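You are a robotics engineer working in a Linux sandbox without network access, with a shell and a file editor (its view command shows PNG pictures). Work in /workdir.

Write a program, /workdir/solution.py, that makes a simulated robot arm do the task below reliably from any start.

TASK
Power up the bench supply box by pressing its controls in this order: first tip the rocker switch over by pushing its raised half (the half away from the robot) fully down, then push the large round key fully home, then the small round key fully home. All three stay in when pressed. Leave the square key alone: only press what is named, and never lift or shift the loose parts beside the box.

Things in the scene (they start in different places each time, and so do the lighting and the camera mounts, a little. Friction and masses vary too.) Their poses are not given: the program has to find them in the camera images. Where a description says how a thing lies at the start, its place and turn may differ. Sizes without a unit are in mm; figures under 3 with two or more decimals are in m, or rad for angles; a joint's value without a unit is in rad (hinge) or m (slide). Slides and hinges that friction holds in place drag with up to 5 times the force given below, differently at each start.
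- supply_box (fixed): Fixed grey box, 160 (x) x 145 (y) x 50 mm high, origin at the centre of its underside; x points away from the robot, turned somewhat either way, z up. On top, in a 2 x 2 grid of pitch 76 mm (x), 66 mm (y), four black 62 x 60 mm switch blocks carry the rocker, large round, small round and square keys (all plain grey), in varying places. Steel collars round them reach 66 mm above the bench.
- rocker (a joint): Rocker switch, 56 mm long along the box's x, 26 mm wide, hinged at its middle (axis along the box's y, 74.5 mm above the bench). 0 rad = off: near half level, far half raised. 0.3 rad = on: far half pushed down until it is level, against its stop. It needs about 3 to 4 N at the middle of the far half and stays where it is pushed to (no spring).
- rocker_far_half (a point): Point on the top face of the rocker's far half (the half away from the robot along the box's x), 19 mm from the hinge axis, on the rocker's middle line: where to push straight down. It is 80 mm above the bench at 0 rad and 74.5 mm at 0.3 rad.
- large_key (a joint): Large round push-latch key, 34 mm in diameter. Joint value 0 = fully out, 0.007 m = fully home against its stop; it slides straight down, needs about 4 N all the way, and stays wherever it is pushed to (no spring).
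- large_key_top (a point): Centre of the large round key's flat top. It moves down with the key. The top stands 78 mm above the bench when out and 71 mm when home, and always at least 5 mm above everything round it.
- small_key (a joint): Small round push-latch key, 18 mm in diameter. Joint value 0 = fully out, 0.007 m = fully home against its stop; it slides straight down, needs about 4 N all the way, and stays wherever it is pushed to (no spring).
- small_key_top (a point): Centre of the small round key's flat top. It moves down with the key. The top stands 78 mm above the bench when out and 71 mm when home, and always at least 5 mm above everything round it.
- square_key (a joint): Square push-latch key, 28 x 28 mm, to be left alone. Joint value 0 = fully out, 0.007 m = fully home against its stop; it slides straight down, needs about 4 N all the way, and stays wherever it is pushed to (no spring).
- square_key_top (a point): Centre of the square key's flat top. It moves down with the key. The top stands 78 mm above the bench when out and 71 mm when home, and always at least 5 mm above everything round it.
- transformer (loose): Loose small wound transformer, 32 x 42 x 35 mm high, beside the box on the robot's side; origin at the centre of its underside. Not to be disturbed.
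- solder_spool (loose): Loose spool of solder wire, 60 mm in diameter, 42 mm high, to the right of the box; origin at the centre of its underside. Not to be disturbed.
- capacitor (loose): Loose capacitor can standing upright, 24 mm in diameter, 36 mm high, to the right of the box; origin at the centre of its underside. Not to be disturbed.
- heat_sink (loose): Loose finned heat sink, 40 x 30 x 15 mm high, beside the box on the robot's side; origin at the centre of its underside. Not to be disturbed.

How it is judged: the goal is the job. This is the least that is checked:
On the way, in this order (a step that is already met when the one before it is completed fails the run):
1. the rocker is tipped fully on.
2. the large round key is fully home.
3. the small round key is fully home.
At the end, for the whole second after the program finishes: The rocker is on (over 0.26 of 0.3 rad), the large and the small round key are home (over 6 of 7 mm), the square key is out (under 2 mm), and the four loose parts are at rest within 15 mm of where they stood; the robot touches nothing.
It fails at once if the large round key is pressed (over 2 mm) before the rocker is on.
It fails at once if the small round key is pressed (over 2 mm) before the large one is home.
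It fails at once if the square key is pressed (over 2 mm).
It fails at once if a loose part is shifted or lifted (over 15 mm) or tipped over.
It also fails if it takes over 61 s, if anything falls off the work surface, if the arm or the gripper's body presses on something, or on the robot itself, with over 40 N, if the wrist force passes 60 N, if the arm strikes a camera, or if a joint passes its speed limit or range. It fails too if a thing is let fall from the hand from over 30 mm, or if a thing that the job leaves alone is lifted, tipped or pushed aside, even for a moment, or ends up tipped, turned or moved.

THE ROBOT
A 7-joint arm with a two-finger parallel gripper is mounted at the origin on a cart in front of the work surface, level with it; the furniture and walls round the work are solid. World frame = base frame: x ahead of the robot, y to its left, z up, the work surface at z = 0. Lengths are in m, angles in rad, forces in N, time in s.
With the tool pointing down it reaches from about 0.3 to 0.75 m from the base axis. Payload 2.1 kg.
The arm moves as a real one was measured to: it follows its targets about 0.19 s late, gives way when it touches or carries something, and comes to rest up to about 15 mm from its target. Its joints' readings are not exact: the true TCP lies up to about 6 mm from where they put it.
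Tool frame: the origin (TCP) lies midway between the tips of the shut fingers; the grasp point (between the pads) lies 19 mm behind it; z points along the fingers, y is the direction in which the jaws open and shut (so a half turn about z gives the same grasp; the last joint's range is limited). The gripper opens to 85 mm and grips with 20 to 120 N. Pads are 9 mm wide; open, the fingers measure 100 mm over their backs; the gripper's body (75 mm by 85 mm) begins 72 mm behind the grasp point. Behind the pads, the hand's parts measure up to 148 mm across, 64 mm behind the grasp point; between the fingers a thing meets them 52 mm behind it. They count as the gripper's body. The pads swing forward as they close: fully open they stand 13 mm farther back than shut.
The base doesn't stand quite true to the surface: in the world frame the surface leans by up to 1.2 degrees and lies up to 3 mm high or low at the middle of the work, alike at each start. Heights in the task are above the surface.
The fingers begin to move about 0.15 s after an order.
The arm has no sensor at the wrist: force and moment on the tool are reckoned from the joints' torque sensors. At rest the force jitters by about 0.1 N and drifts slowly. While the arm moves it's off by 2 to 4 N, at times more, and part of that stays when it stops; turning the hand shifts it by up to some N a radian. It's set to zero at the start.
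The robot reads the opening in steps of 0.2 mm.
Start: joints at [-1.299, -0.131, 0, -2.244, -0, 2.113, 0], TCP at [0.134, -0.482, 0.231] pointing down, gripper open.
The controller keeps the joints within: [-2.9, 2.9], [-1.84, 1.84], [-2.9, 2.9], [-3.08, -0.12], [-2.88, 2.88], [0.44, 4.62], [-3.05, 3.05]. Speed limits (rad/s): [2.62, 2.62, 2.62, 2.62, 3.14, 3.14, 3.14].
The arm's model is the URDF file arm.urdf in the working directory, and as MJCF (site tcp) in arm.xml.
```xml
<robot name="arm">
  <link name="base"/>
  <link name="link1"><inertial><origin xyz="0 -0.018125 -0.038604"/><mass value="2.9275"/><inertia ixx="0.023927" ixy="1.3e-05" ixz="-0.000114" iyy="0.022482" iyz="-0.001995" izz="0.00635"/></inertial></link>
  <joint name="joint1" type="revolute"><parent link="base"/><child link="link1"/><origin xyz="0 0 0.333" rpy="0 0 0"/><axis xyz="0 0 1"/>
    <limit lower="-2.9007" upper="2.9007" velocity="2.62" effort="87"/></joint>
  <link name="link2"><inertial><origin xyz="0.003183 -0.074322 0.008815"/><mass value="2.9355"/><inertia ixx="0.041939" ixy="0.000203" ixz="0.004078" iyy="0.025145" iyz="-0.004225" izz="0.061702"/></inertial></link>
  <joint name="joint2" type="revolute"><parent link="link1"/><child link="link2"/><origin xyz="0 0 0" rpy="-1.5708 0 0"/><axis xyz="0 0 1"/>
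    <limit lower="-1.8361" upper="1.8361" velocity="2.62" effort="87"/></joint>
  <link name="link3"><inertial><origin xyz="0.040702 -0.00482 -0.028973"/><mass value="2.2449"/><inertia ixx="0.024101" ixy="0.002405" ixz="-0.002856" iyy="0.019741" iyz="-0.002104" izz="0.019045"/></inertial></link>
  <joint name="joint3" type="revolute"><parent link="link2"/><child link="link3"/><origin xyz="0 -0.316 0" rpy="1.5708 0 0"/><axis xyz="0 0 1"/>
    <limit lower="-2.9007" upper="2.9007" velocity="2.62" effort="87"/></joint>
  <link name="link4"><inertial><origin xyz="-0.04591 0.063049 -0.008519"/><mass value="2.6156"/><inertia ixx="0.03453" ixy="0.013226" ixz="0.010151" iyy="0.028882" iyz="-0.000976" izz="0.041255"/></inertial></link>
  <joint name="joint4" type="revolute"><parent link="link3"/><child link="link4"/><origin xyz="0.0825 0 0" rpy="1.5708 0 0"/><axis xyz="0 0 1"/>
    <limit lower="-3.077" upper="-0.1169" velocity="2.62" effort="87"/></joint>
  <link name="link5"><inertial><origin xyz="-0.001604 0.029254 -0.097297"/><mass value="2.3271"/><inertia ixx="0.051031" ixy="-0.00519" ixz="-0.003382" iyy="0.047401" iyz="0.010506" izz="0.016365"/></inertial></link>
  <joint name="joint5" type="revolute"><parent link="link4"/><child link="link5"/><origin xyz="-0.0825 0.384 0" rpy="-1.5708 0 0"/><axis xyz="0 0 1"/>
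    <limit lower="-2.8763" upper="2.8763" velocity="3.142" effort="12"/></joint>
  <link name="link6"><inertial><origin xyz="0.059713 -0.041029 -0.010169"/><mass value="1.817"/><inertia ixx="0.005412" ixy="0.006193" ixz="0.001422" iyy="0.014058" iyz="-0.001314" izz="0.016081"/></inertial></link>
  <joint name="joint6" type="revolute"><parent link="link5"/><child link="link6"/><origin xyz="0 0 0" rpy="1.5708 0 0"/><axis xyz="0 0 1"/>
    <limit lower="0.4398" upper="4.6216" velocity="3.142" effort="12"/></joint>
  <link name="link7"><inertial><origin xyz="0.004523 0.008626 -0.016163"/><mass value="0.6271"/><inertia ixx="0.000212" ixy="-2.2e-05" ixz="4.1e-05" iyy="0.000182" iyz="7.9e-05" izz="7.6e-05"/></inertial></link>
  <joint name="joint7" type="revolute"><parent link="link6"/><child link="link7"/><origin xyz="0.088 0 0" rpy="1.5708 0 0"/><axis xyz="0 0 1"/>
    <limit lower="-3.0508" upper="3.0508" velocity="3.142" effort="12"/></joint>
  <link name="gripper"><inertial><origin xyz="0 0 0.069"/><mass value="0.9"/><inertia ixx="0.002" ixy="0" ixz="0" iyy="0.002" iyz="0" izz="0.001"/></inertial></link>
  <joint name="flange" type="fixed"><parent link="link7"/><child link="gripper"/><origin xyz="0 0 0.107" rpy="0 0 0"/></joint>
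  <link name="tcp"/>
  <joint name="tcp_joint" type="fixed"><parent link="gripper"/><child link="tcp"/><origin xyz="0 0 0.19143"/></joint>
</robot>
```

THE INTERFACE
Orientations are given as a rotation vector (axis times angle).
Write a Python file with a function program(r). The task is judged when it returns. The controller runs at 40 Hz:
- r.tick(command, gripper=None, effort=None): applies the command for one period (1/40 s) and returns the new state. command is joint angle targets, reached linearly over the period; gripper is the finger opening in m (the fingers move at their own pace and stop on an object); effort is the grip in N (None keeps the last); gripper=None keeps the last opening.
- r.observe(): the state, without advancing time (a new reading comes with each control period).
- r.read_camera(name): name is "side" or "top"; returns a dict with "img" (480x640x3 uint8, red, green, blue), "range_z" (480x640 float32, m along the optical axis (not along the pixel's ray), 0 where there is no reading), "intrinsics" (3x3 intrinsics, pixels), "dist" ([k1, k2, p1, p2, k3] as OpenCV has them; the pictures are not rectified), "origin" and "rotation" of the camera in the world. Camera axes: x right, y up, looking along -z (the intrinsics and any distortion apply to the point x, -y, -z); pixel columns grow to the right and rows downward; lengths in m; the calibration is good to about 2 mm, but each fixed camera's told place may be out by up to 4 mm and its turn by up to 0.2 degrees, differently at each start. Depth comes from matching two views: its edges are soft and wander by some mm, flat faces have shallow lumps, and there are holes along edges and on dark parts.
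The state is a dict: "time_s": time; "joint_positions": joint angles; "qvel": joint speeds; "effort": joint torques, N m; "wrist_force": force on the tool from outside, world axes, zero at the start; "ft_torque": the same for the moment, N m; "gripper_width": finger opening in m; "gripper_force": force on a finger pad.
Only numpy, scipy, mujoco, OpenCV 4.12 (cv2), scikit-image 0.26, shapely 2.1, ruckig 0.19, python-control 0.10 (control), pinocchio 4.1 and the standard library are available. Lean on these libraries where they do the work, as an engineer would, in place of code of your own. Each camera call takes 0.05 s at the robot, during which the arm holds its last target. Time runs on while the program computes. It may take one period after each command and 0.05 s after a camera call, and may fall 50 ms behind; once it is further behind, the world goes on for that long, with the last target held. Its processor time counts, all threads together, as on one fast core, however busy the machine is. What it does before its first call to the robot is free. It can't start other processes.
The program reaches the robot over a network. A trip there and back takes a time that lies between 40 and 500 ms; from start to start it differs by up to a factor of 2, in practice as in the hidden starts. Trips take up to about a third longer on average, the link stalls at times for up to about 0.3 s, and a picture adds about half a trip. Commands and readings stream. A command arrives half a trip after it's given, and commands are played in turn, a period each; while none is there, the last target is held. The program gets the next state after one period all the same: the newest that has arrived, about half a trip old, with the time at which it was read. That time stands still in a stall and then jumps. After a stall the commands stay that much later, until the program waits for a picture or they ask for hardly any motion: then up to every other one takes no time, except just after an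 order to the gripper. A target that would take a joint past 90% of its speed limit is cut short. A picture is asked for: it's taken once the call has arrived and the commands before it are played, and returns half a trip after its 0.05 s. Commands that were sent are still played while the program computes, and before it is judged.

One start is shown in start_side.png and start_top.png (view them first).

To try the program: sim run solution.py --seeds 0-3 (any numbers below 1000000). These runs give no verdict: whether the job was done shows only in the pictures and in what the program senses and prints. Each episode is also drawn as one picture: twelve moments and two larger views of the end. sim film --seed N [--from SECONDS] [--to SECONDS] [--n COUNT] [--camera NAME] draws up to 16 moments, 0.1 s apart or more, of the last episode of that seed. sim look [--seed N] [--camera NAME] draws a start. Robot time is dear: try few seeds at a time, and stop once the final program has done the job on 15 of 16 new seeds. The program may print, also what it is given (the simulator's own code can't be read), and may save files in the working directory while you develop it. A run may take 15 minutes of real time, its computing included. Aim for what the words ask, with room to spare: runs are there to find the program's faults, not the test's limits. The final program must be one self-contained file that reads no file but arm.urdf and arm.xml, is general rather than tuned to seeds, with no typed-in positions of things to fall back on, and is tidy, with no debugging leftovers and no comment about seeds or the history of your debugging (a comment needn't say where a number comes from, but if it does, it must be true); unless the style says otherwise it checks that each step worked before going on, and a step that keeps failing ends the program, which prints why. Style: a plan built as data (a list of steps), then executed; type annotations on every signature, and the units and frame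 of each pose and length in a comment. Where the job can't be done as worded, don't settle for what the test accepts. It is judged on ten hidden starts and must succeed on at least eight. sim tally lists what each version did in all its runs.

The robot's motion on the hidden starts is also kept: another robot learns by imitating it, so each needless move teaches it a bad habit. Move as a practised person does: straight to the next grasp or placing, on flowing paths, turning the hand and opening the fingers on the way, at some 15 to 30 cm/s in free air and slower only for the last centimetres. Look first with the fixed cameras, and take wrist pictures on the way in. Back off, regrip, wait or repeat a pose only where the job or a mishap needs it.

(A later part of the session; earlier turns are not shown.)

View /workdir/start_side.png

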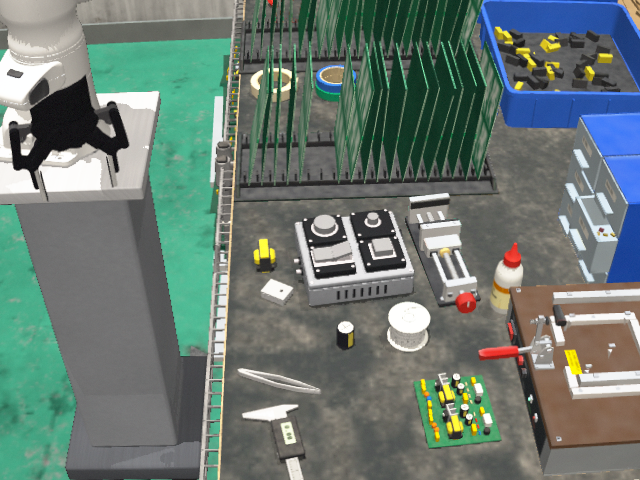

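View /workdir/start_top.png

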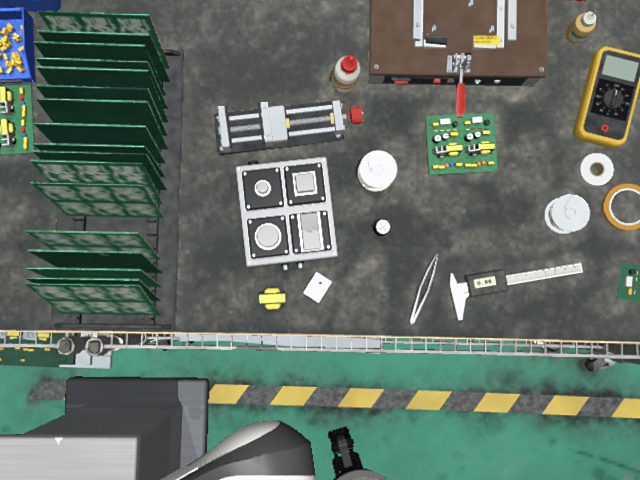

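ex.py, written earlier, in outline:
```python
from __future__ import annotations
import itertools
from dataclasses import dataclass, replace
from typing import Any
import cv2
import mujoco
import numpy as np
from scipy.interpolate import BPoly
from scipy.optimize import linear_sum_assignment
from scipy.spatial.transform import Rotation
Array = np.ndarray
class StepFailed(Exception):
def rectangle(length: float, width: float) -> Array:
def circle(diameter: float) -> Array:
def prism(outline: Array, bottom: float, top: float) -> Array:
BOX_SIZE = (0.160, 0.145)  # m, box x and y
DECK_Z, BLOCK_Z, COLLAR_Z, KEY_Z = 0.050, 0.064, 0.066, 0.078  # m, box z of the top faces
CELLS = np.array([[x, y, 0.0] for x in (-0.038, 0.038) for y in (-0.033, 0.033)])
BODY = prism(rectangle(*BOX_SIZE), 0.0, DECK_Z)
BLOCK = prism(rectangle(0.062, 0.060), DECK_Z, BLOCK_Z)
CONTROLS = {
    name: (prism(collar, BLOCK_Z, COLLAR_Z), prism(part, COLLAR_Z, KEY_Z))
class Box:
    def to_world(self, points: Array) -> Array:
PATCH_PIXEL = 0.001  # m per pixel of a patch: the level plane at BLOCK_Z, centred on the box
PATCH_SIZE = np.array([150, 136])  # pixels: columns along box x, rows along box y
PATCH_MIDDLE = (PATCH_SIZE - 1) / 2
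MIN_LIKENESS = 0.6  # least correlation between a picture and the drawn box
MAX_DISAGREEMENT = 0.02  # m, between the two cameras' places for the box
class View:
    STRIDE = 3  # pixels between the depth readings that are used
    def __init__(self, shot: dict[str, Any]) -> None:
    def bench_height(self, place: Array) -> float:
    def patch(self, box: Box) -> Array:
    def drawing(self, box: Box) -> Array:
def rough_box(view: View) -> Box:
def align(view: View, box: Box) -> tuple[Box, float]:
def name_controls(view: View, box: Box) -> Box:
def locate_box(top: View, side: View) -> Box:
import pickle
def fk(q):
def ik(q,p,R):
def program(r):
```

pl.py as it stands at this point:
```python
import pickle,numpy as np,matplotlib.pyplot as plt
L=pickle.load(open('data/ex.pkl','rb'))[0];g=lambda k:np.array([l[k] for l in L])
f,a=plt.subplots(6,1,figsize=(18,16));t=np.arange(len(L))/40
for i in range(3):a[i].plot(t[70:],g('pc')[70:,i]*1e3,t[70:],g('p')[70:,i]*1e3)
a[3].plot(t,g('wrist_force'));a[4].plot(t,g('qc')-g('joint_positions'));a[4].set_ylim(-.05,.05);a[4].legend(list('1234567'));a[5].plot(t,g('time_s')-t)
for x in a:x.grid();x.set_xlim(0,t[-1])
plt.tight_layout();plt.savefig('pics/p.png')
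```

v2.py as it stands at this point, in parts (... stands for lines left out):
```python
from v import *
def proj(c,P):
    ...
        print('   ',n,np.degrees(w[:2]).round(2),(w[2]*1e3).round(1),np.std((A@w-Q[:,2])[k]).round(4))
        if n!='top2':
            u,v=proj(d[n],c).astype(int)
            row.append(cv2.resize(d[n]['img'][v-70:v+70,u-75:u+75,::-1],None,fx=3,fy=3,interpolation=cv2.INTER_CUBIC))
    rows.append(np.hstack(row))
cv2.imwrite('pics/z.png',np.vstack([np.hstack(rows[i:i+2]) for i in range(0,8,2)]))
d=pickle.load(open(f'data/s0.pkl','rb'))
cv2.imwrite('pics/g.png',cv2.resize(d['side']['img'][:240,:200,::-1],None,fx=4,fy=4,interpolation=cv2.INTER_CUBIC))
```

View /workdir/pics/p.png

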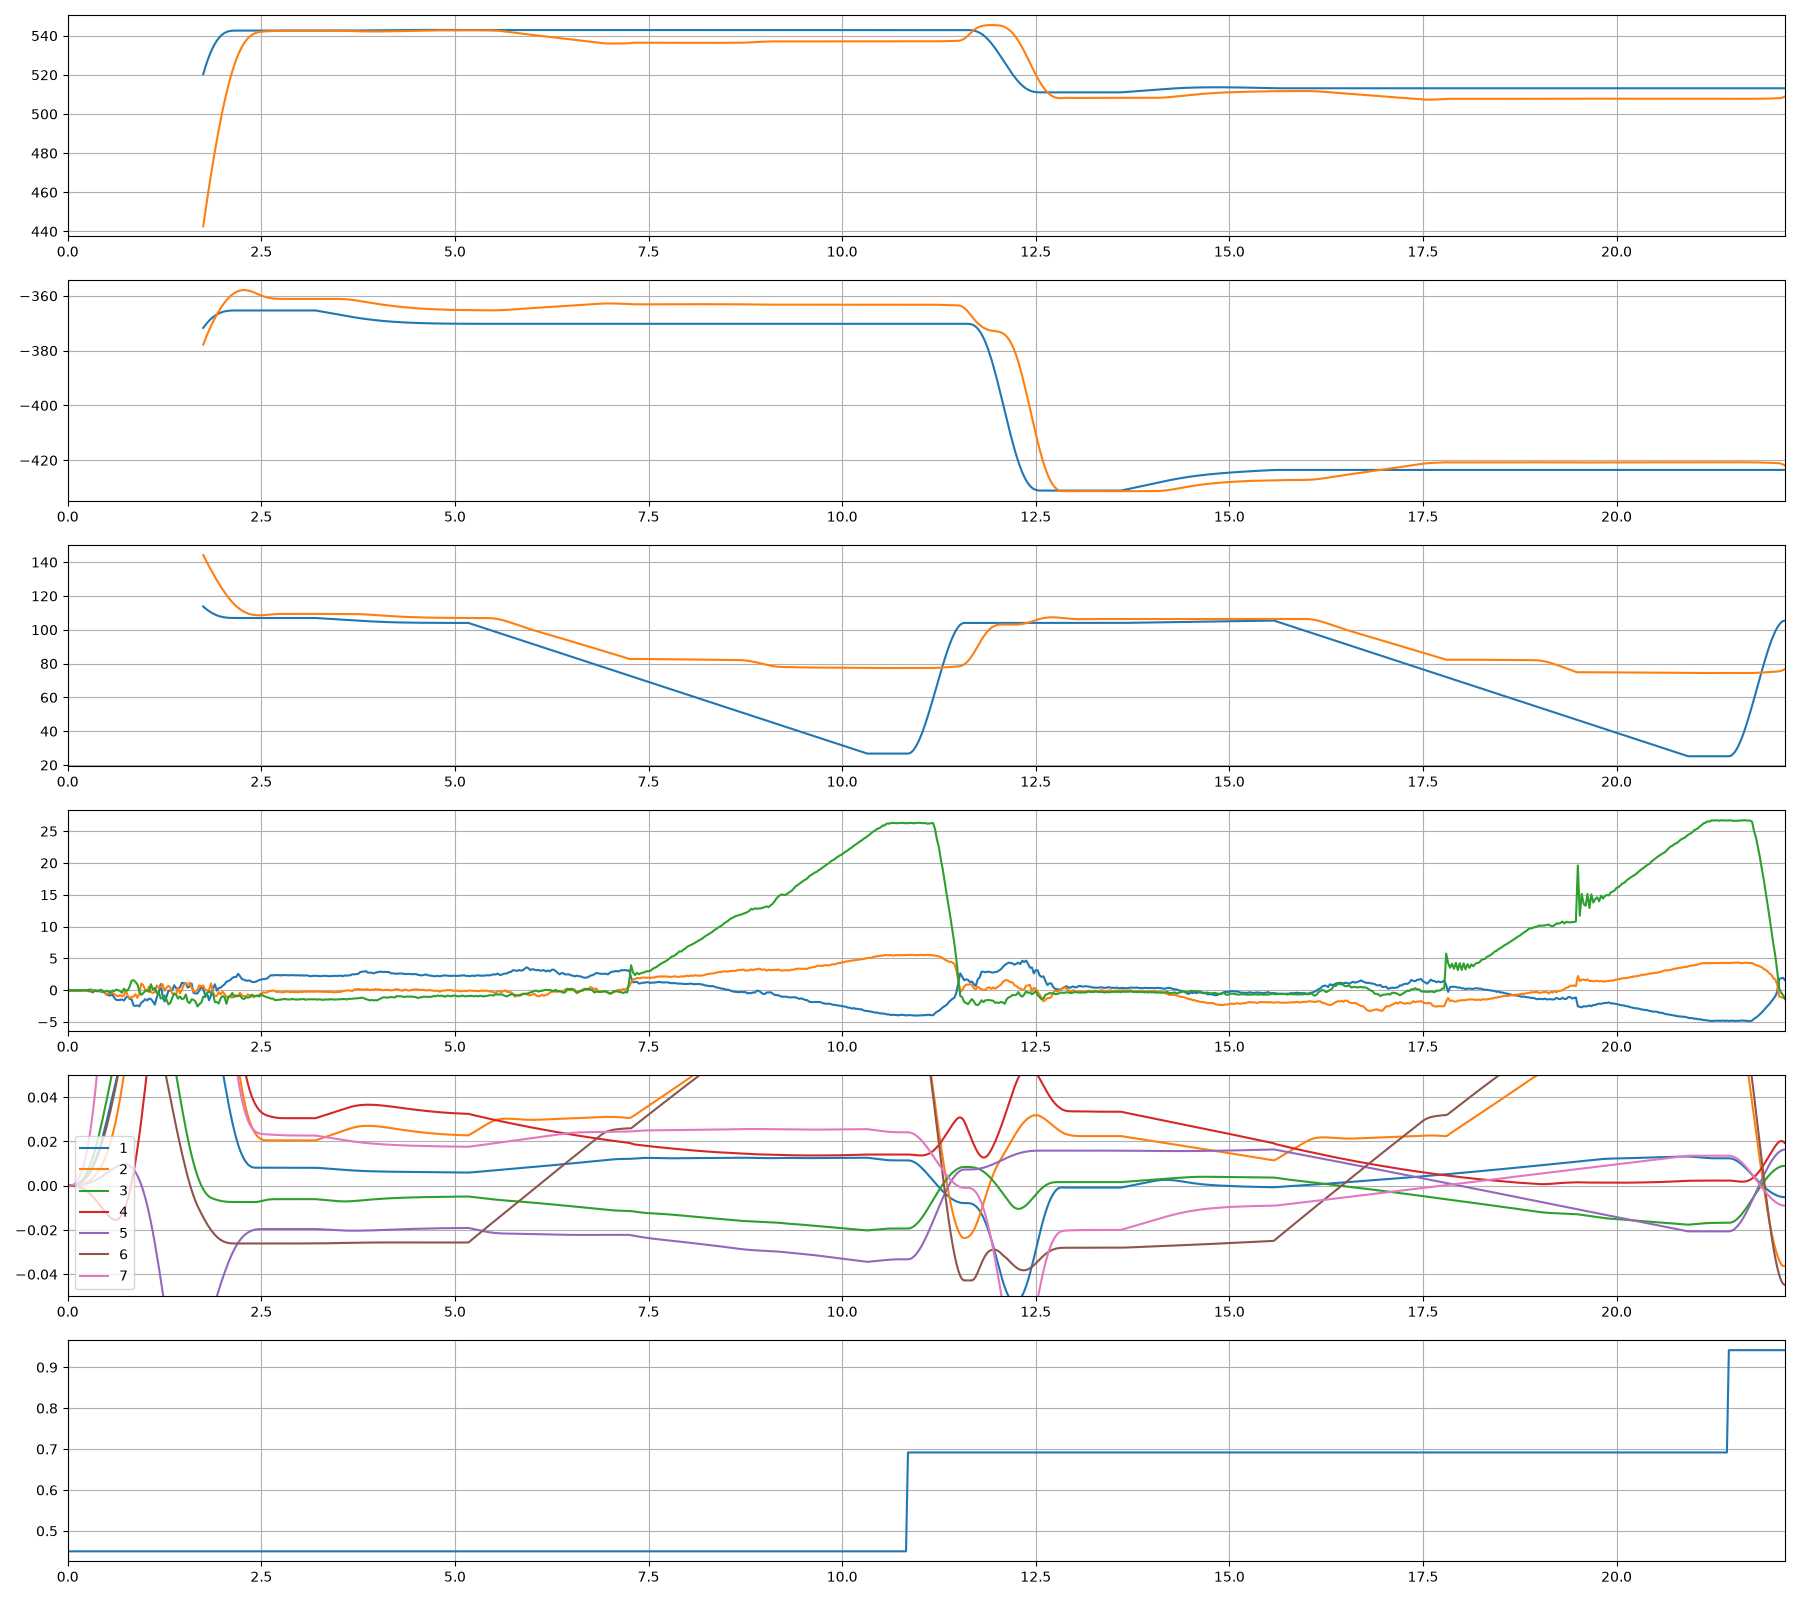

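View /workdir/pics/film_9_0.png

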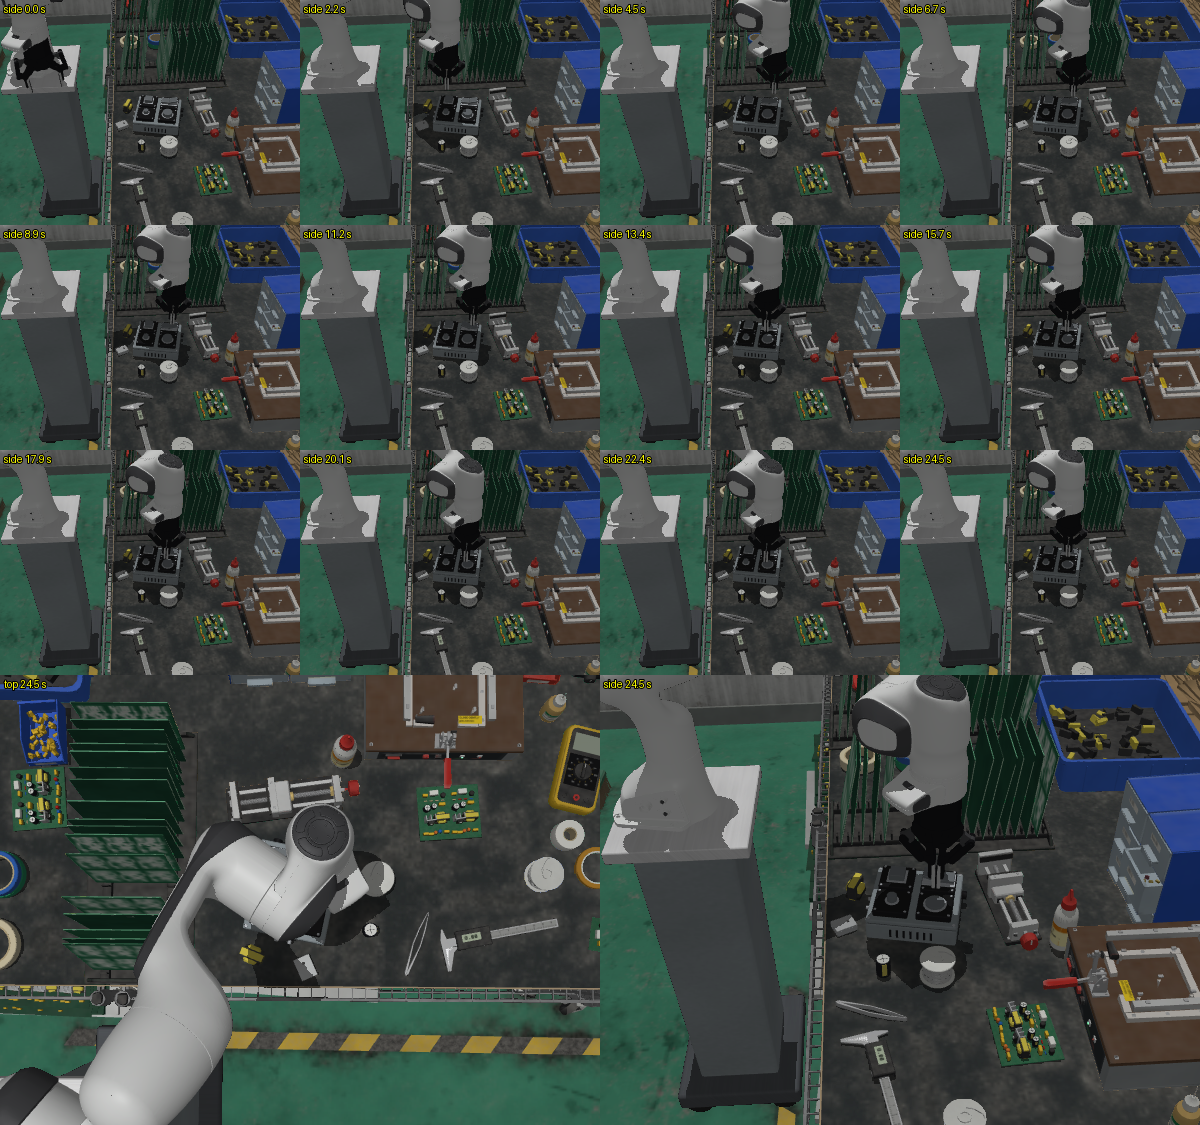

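```bash
cd /workdir; cat > idn.py <<'E'
from ex import *
from scipy.optimize import least_squares
from scipy.signal import savgol_filter
import matplotlib.pyplot as plt
np.set_printoptions(precision=3,suppress=True,linewidth=150)
L,pics,o,yaw=pickle.load(open('data/ex.pkl','rb'));L=L[:430];g=lambda k:np.array([l[k] for l in L])
q,qc,qd,tau,F=g('joint_positions'),g('qc'),g('qvel'),g('effort'),g('wrist_force')
qdd=savgol_filter(qd,7,2,deriv=1,delta=.025,axis=0)
G=[];I=[];J=[]
for a,b,c in zip(q,qd,qdd):
    D.qpos[:]=a;D.qvel[:]=b;D.qacc[:]=c;mujoco.mj_inverse(M,D);G.append(D.qfrc_bias.copy());I.append(D.qfrc_inverse-D.qfrc_bias);J.append(fk(a)[2])
G,I,J=map(np.array,(G,I,J))
K=np.diag([40,30,50,25,35,25,10.])+np.einsum('nki,k,nkj->nij',J,[400,400,400,15,15,15.],J)
B=np.diag([4,6,5,5,3,2,1.])+np.einsum('nki,k,nkj->nij',J,[37,37,37,2,2,2.],J)
f,a=plt.subplots(7,2,figsize=(18,16))
for d in (5,6,7):
    e=np.vstack([qc[:1]]*d+[qc[:-d]])-q
    u=np.einsum('nij,nj->ni',K,e)-np.einsum('nij,nj->ni',B,qd)
    for j in range(7):a[j,0].plot(u[:,j]-I[:,j]+np.einsum('nk,nk->n',J[:,:3,j],F)*(np.arange(len(q))>290),label=str(d))
for j in range(7):a[j,0].plot((tau-G-I)[:290,j],'k',lw=.5);a[j,1].plot(np.clip(qd[:,j],-.1,.1));a[j,0].grid();a[j,1].grid()
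a[0,0].legend();plt.tight_layout();plt.savefig('pics/p.png')
cv2.imwrite('pics/g.png',cv2.resize(np.hstack([p['img'][150:300,270:410,::-1] for p in pics]),None,fx=4,fy=4,interpolation=cv2.INTER_CUBIC))
print(g('gripper_width')[::10][:12])
E
python idn.py
```

View /workdir/pics/p.png

View /workdir/pics/g.png

```text
[0.085 0.085 0.051 0.013 0.    0.    0.    0.    0.    0.    0.    0.   ]
```

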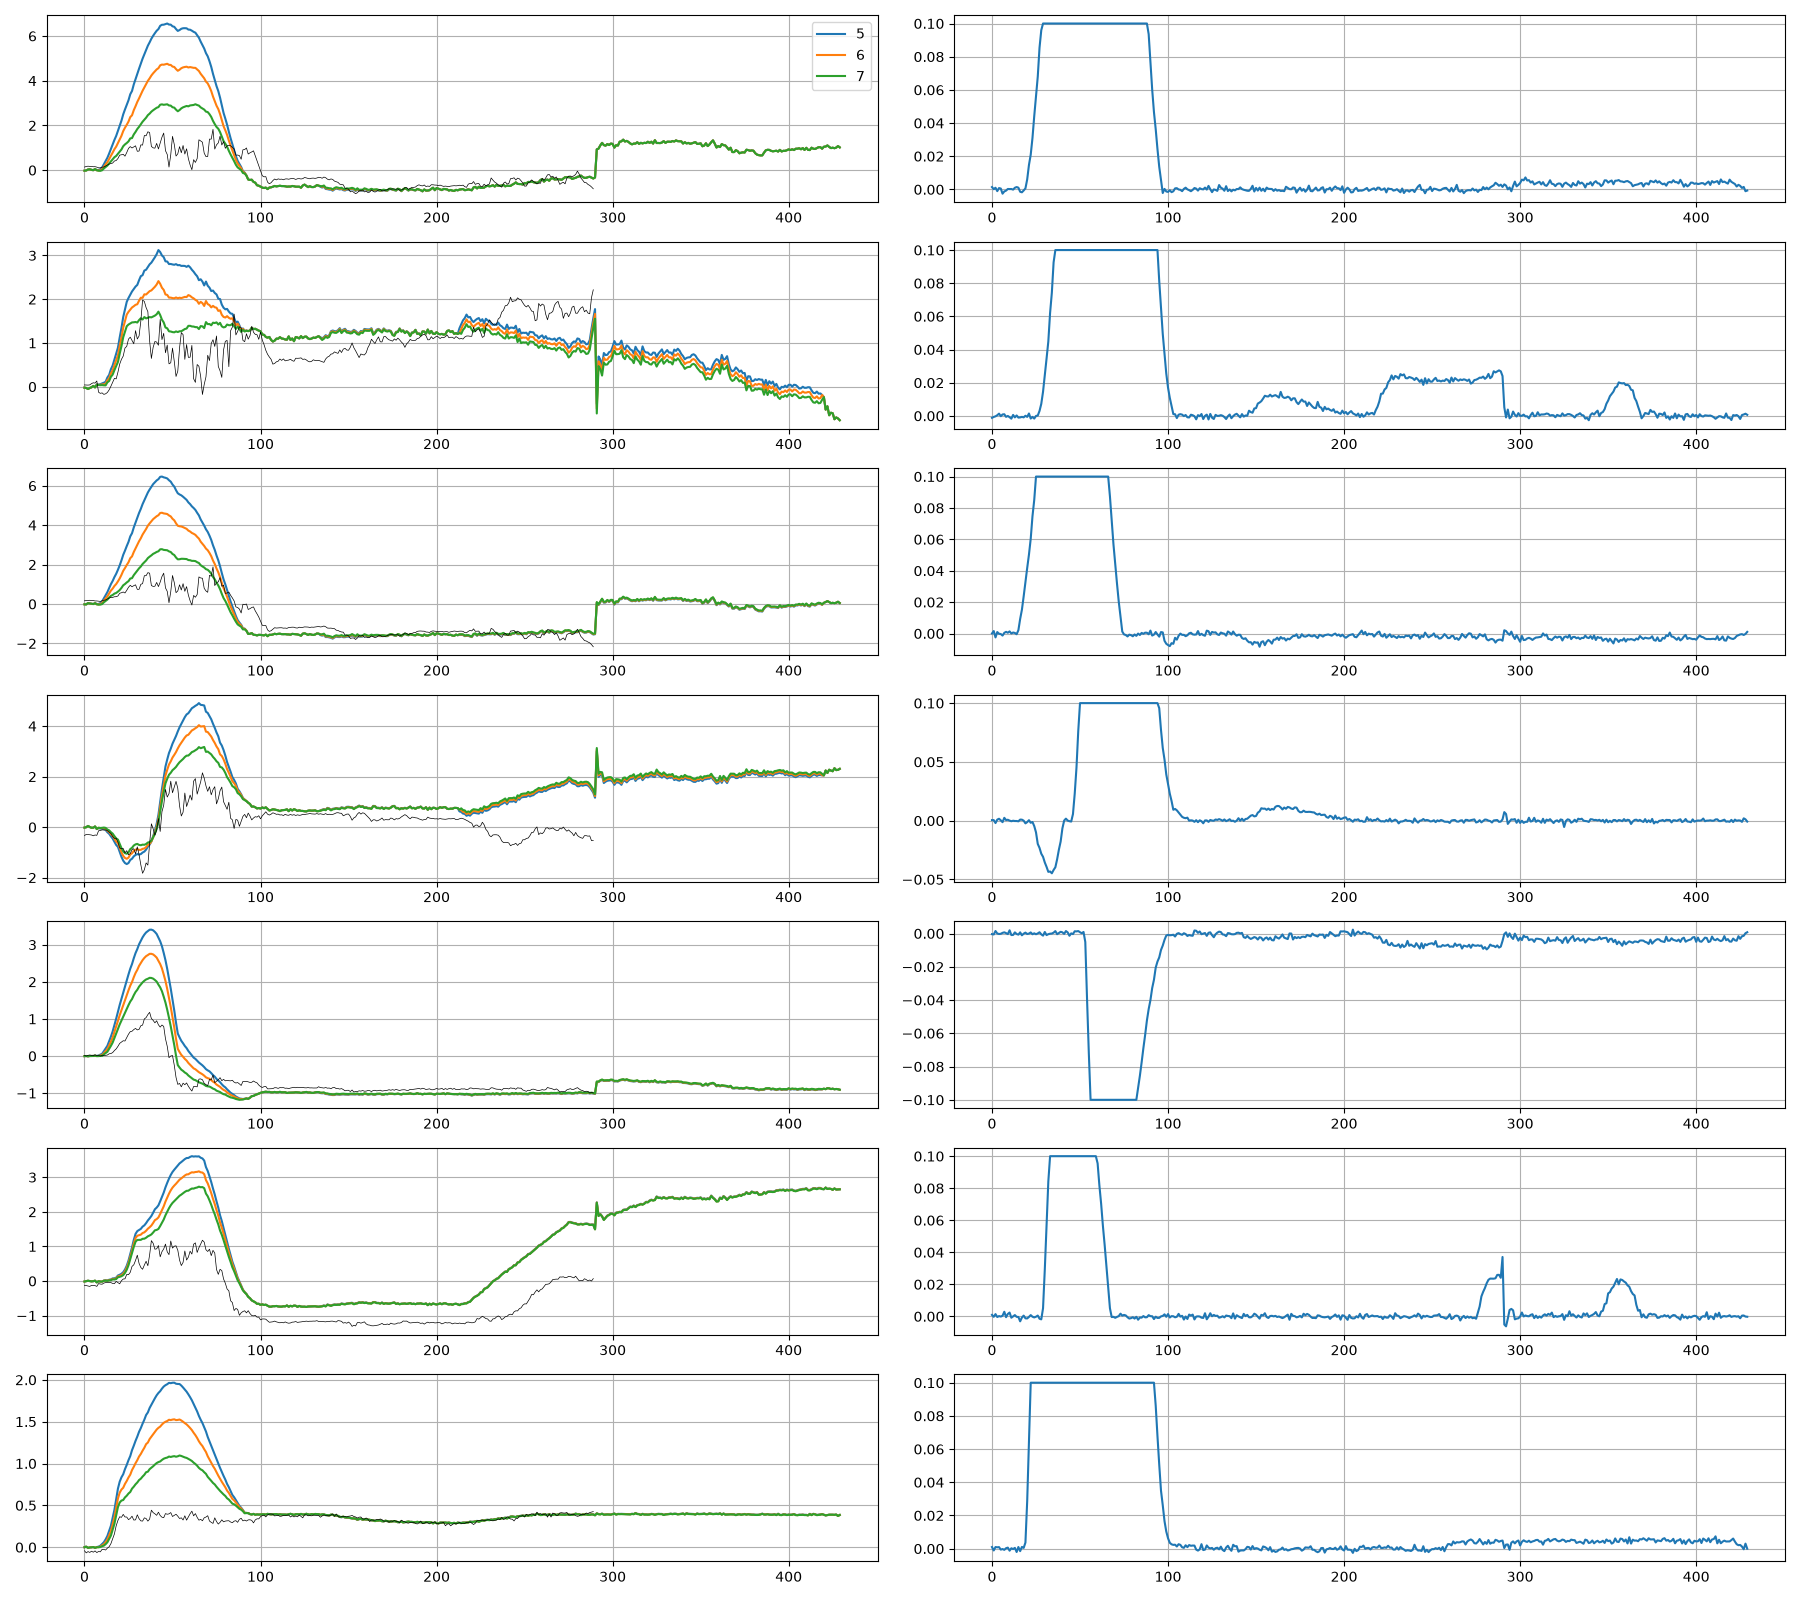

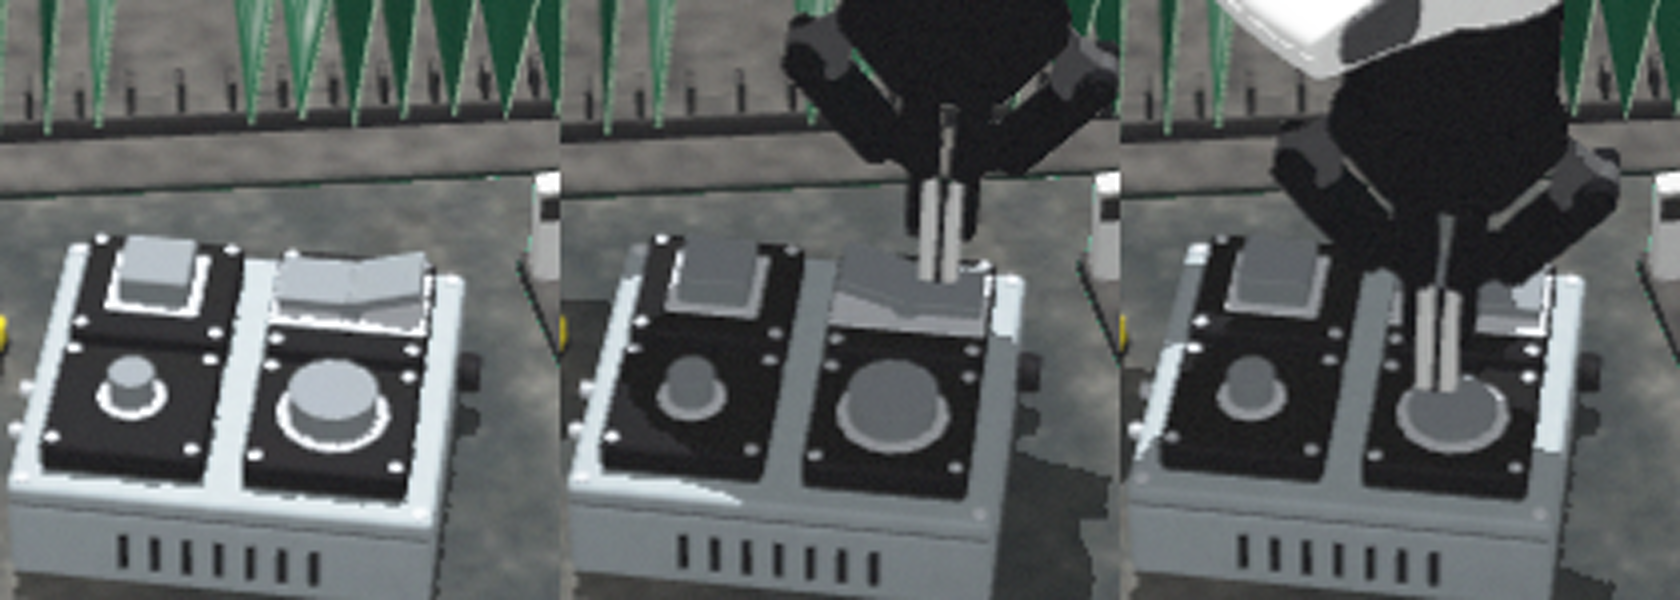

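```bash
cd /workdir; cat > idn2.py <<'E'
from ex import *
from scipy.signal import savgol_filter
import matplotlib.pyplot as plt
np.set_printoptions(precision=2,suppress=True,linewidth=150)
L,pics,o,yaw=pickle.load(open('data/ex.pkl','rb'));L=L[:850];g=lambda k:np.array([l[k] for l in L])
q,qc,qd,tau,F=g('joint_positions'),g('qc'),g('qvel'),g('effort'),g('wrist_force')
qdd=savgol_filter(qd,7,2,deriv=1,delta=.025,axis=0)
G=[];I=[];J=[]
for a,b,c in zip(q,qd,qdd):
    D.qpos[:]=a;D.qvel[:]=b;D.qacc[:]=c;mujoco.mj_inverse(M,D);G.append(D.qfrc_bias.copy());I.append(D.qfrc_inverse-D.qfrc_bias);J.append(fk(a)[2])
G,I,J=map(np.array,(G,I,J));N=len(q);n=np.arange(N)
free=(n<285)|((n>470)&(n<705))
dg=lambda x:x[:,:,None]*np.eye(7)
jj=lambda x,s:np.einsum('nki,nkj,nj->ni',J[:,s],J[:,s],x)[...,None]
blk=lambda x:np.concatenate([dg(x),jj(x,slice(0,3)),jj(x,slice(3,6))],2)
for d in (4,5,6,7,8,9):
    e=np.vstack([qc[:1]]*d+[qc[:-d]])-q
    A=np.concatenate([blk(e),-blk(qd),dg(np.ones_like(q))],2)
    w=np.linalg.lstsq(A.reshape(-1,25),(tau-G).ravel(),rcond=None)[0]
    print(d,np.std(A@w-tau+G),'\n K',w[:9],'\n B',w[9:18],'\n',w[18:])
    if d==7:u=A[...,:18]@w[:18];e7=e
f,a=plt.subplots(7,3,figsize=(20,16))
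for j in range(7):a[j,0].plot((tau-G)[:,j],'k',lw=.5);a[j,0].plot(u[:,j]);a[j,1].plot(qd[free,j],(u-I)[free,j],'.');a[j,1].grid();a[j,2].plot(qd[free,j],e7[free,j],'.');a[j,2].grid()
plt.tight_layout();plt.savefig('pics/p.png')
E
python idn2.py
```

View /workdir/pics/p.png

```text
4 0.620731259992495 
 K [-36.18  33.03  69.44  19.48  41.35  25.5   24.59 398.95 -27.  ] 
 B [-2.31 10.53 24.19  7.04  4.47  7.36  5.65 55.33 -7.68] 
 [ 0.18  0.27 -0.19 -1.01  0.16 -0.96  0.03]
5 0.5387193272830317 
 K [-17.6   29.02  74.72  22.28  40.71  25.38  25.67 418.24 -26.13] 
 B [ 0.76  8.85 21.38  7.32  3.56  6.14  5.42 52.52 -7.22] 
 [ 0.09  0.3  -0.13 -1.    0.16 -0.96  0.02]
6 0.4679399612907458 
 K [ -0.29  24.37  77.32  24.03  40.    25.24  26.33 437.59 -25.23] 
 B [ 2.83  7.22 17.97  7.19  2.63  4.89  5.04 48.59 -6.73] 
 [ 0.02  0.35 -0.08 -0.98  0.16 -0.97  0.01]
7 0.41601729853928093 
 K [ 14.03  19.67  77.84  24.75  39.31  25.09  26.57 455.41 -24.39] 
 B [ 3.79  5.84 14.26  6.7   1.68  3.62  4.54 43.24 -6.24] 
 [-0.05  0.41 -0.05 -0.95  0.16 -0.97  0.  ]
8 0.39005219193474344 
 K [ 24.21  15.47  77.09  24.63  38.7   24.96  26.51 470.27 -23.71] 
 B [ 3.71  4.79 10.56  5.95  0.7   2.34  3.96 36.32 -5.79] 
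 [-0.09  0.47 -0.04 -0.91  0.16 -0.97  0.  ]
9 0.3920705627239023 
 K [ 30.03  12.07  75.9   23.89  38.22  24.88  26.29 481.36 -23.32] 
 B [ 2.9   4.1   7.07  5.04 -0.31  1.08  3.36 27.91 -5.38] 
 [-0.1   0.53 -0.03 -0.87  0.16 -0.97  0.  ]
```

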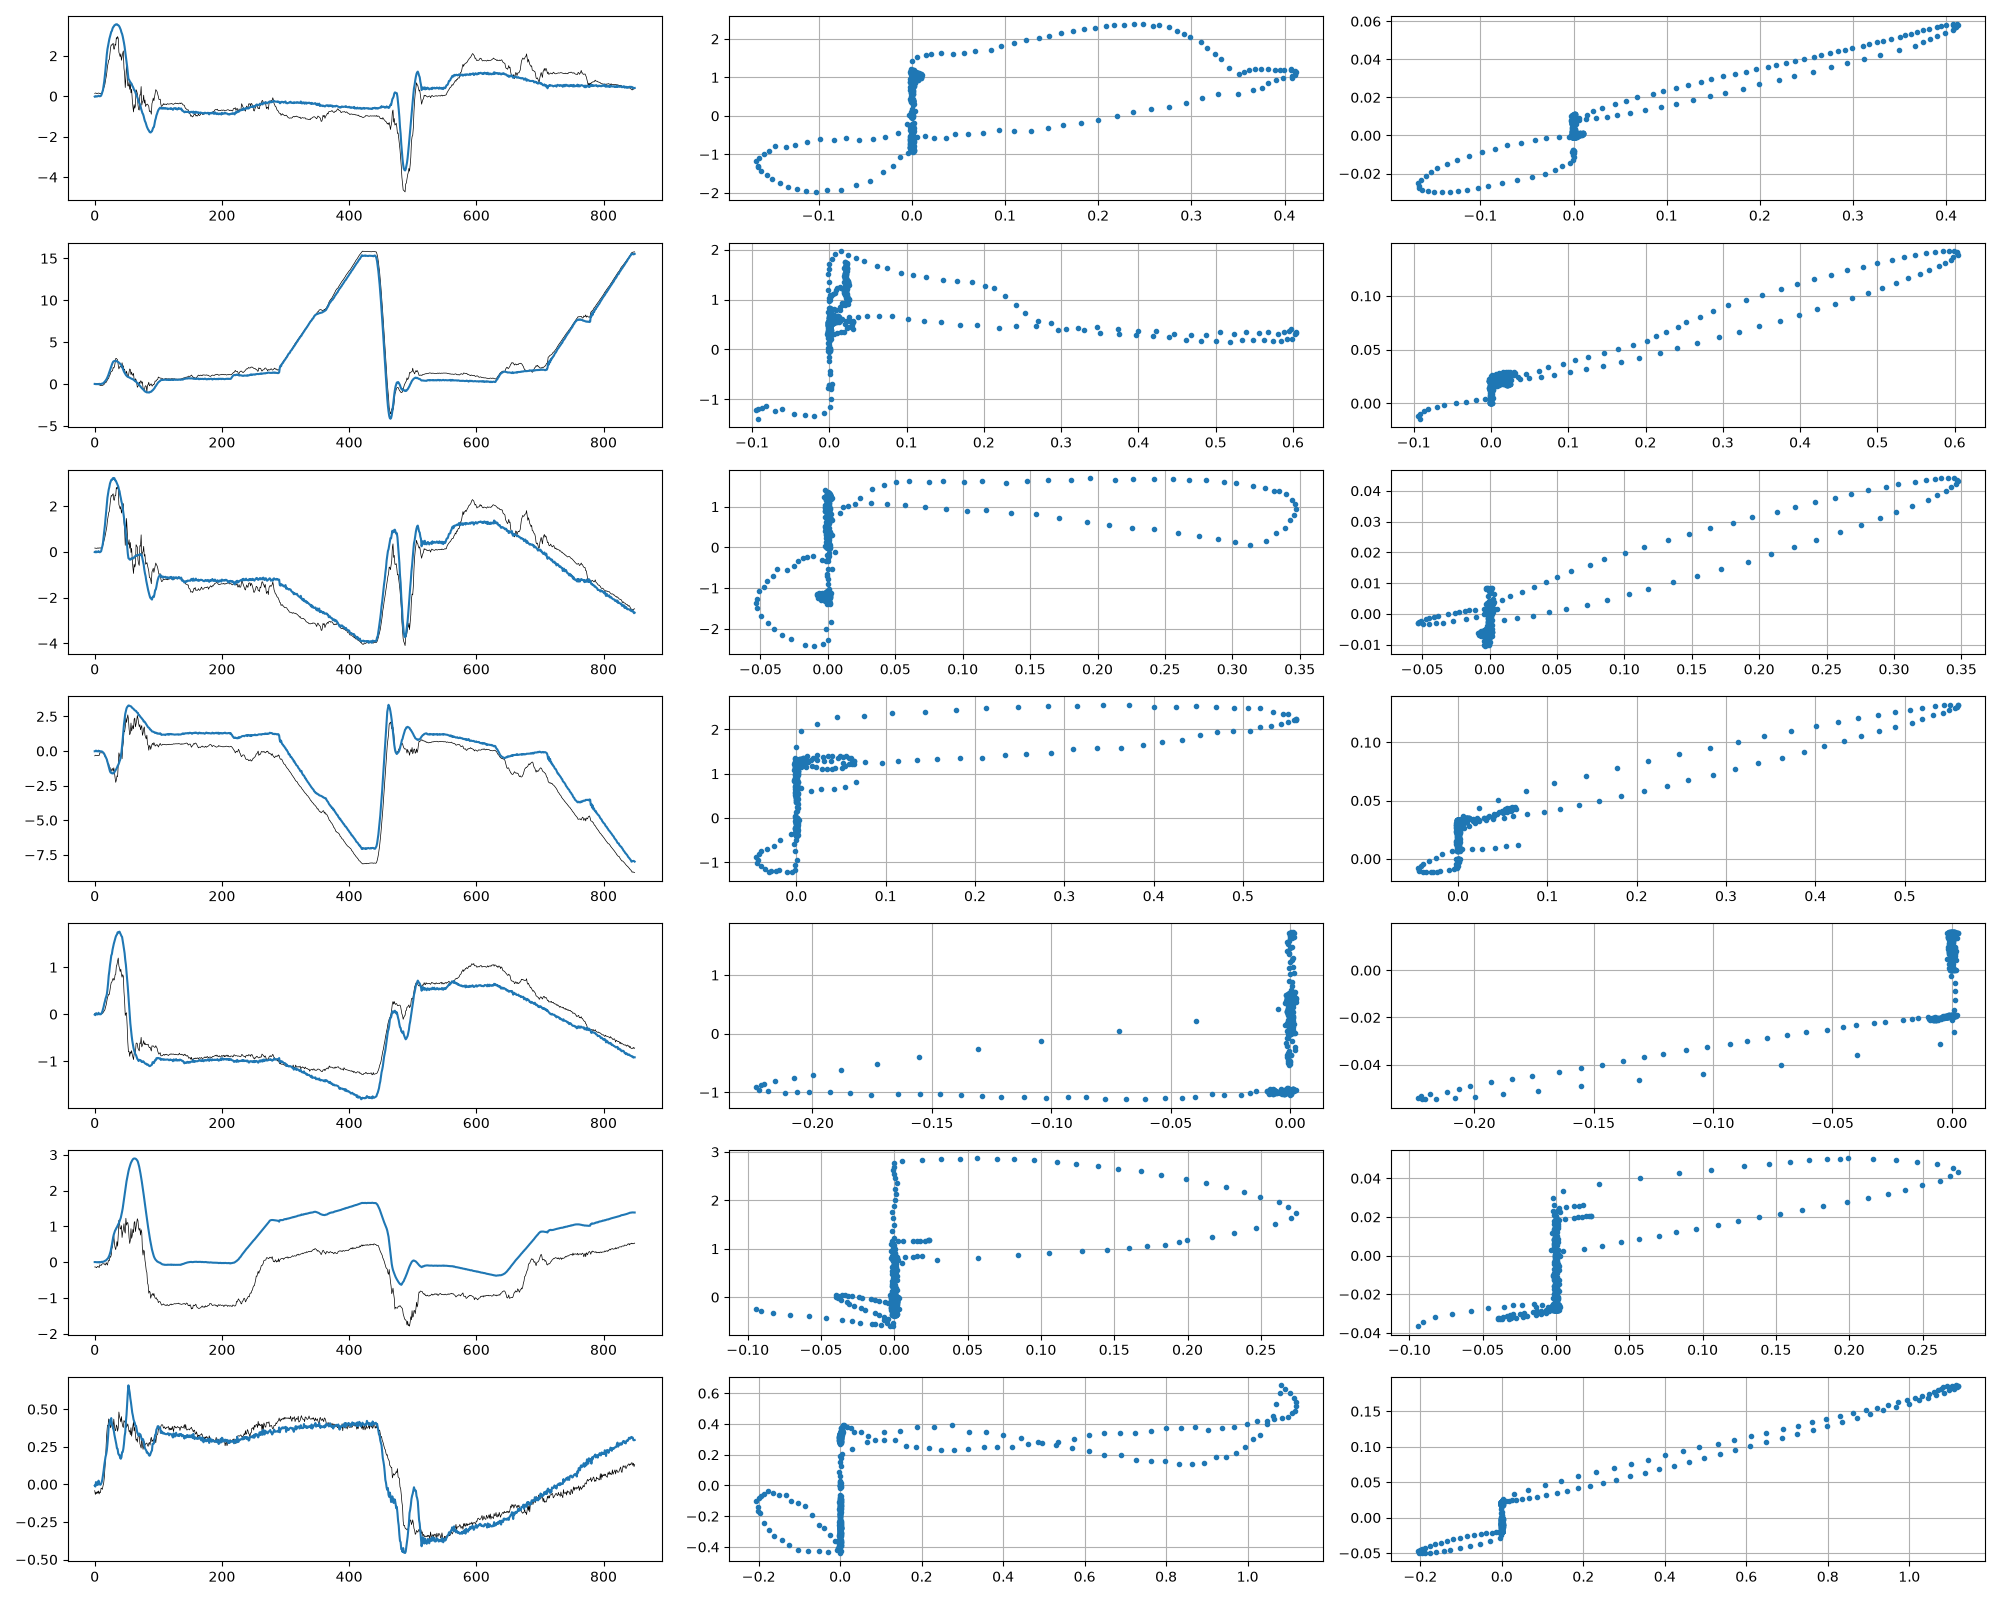

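```bash
cd /workdir; sed -i 's/J.append(fk(a)\[2\])/fk(a);Jf=np.zeros((6,7));mujoco.mj_jacBody(M,D,Jf[:3],Jf[3:],M.body("gripper").id);J.append(Jf)/; s/if d==7:u=A\[...,:18\]@w\[:18\]/if d==8:u=A[...,:18]@np.array([40,30,50,25,35,25,10,400,15,4,6,5,5,3,2,1,37,2.])/;s/(4,5,6,7,8,9)/(7,8,9,10)/' idn2.py; python idn2.py
```

View /workdir/pics/p.png

```text
7 0.4362607238353855 
 K [-21.79  18.17  93.57  33.17  38.48  20.52  10.52 468.04  22.5 ] 
 B [ 0.57  8.76 17.18  6.03 -0.38 -0.73  3.45 34.58 -1.47] 
 [ 0.41 -0.09  0.28 -0.6  -0.06 -0.41 -0.09]
8 0.4279627379545797 
 K [-16.66  16.18  94.33  33.17  38.12  20.43  10.29 476.3   23.59] 
 B [ 0.82  8.04 13.36  5.04 -1.42 -1.35  3.16 26.9  -1.82] 
 [ 0.4  -0.06  0.3  -0.58 -0.06 -0.4  -0.09]
9 0.4413736003357502 
 K [-14.67  14.37  94.34  32.45  37.83  20.42   9.95 482.45  24.19] 
 B [ 0.71  7.47  9.7   3.9  -2.5  -1.98  2.86 18.06 -2.31] 
 [ 0.4  -0.02  0.31 -0.56 -0.06 -0.4  -0.09]
10 0.4705258982065778 
 K [-15.05  12.79  94.22  31.21  37.63  20.49   9.64 486.52  24.26] 
 B [ 0.52  7.04  6.34  2.7  -3.59 -2.61  2.58  8.19 -2.89] 
 [ 0.4   0.03  0.31 -0.54 -0.07 -0.39 -0.09]
```

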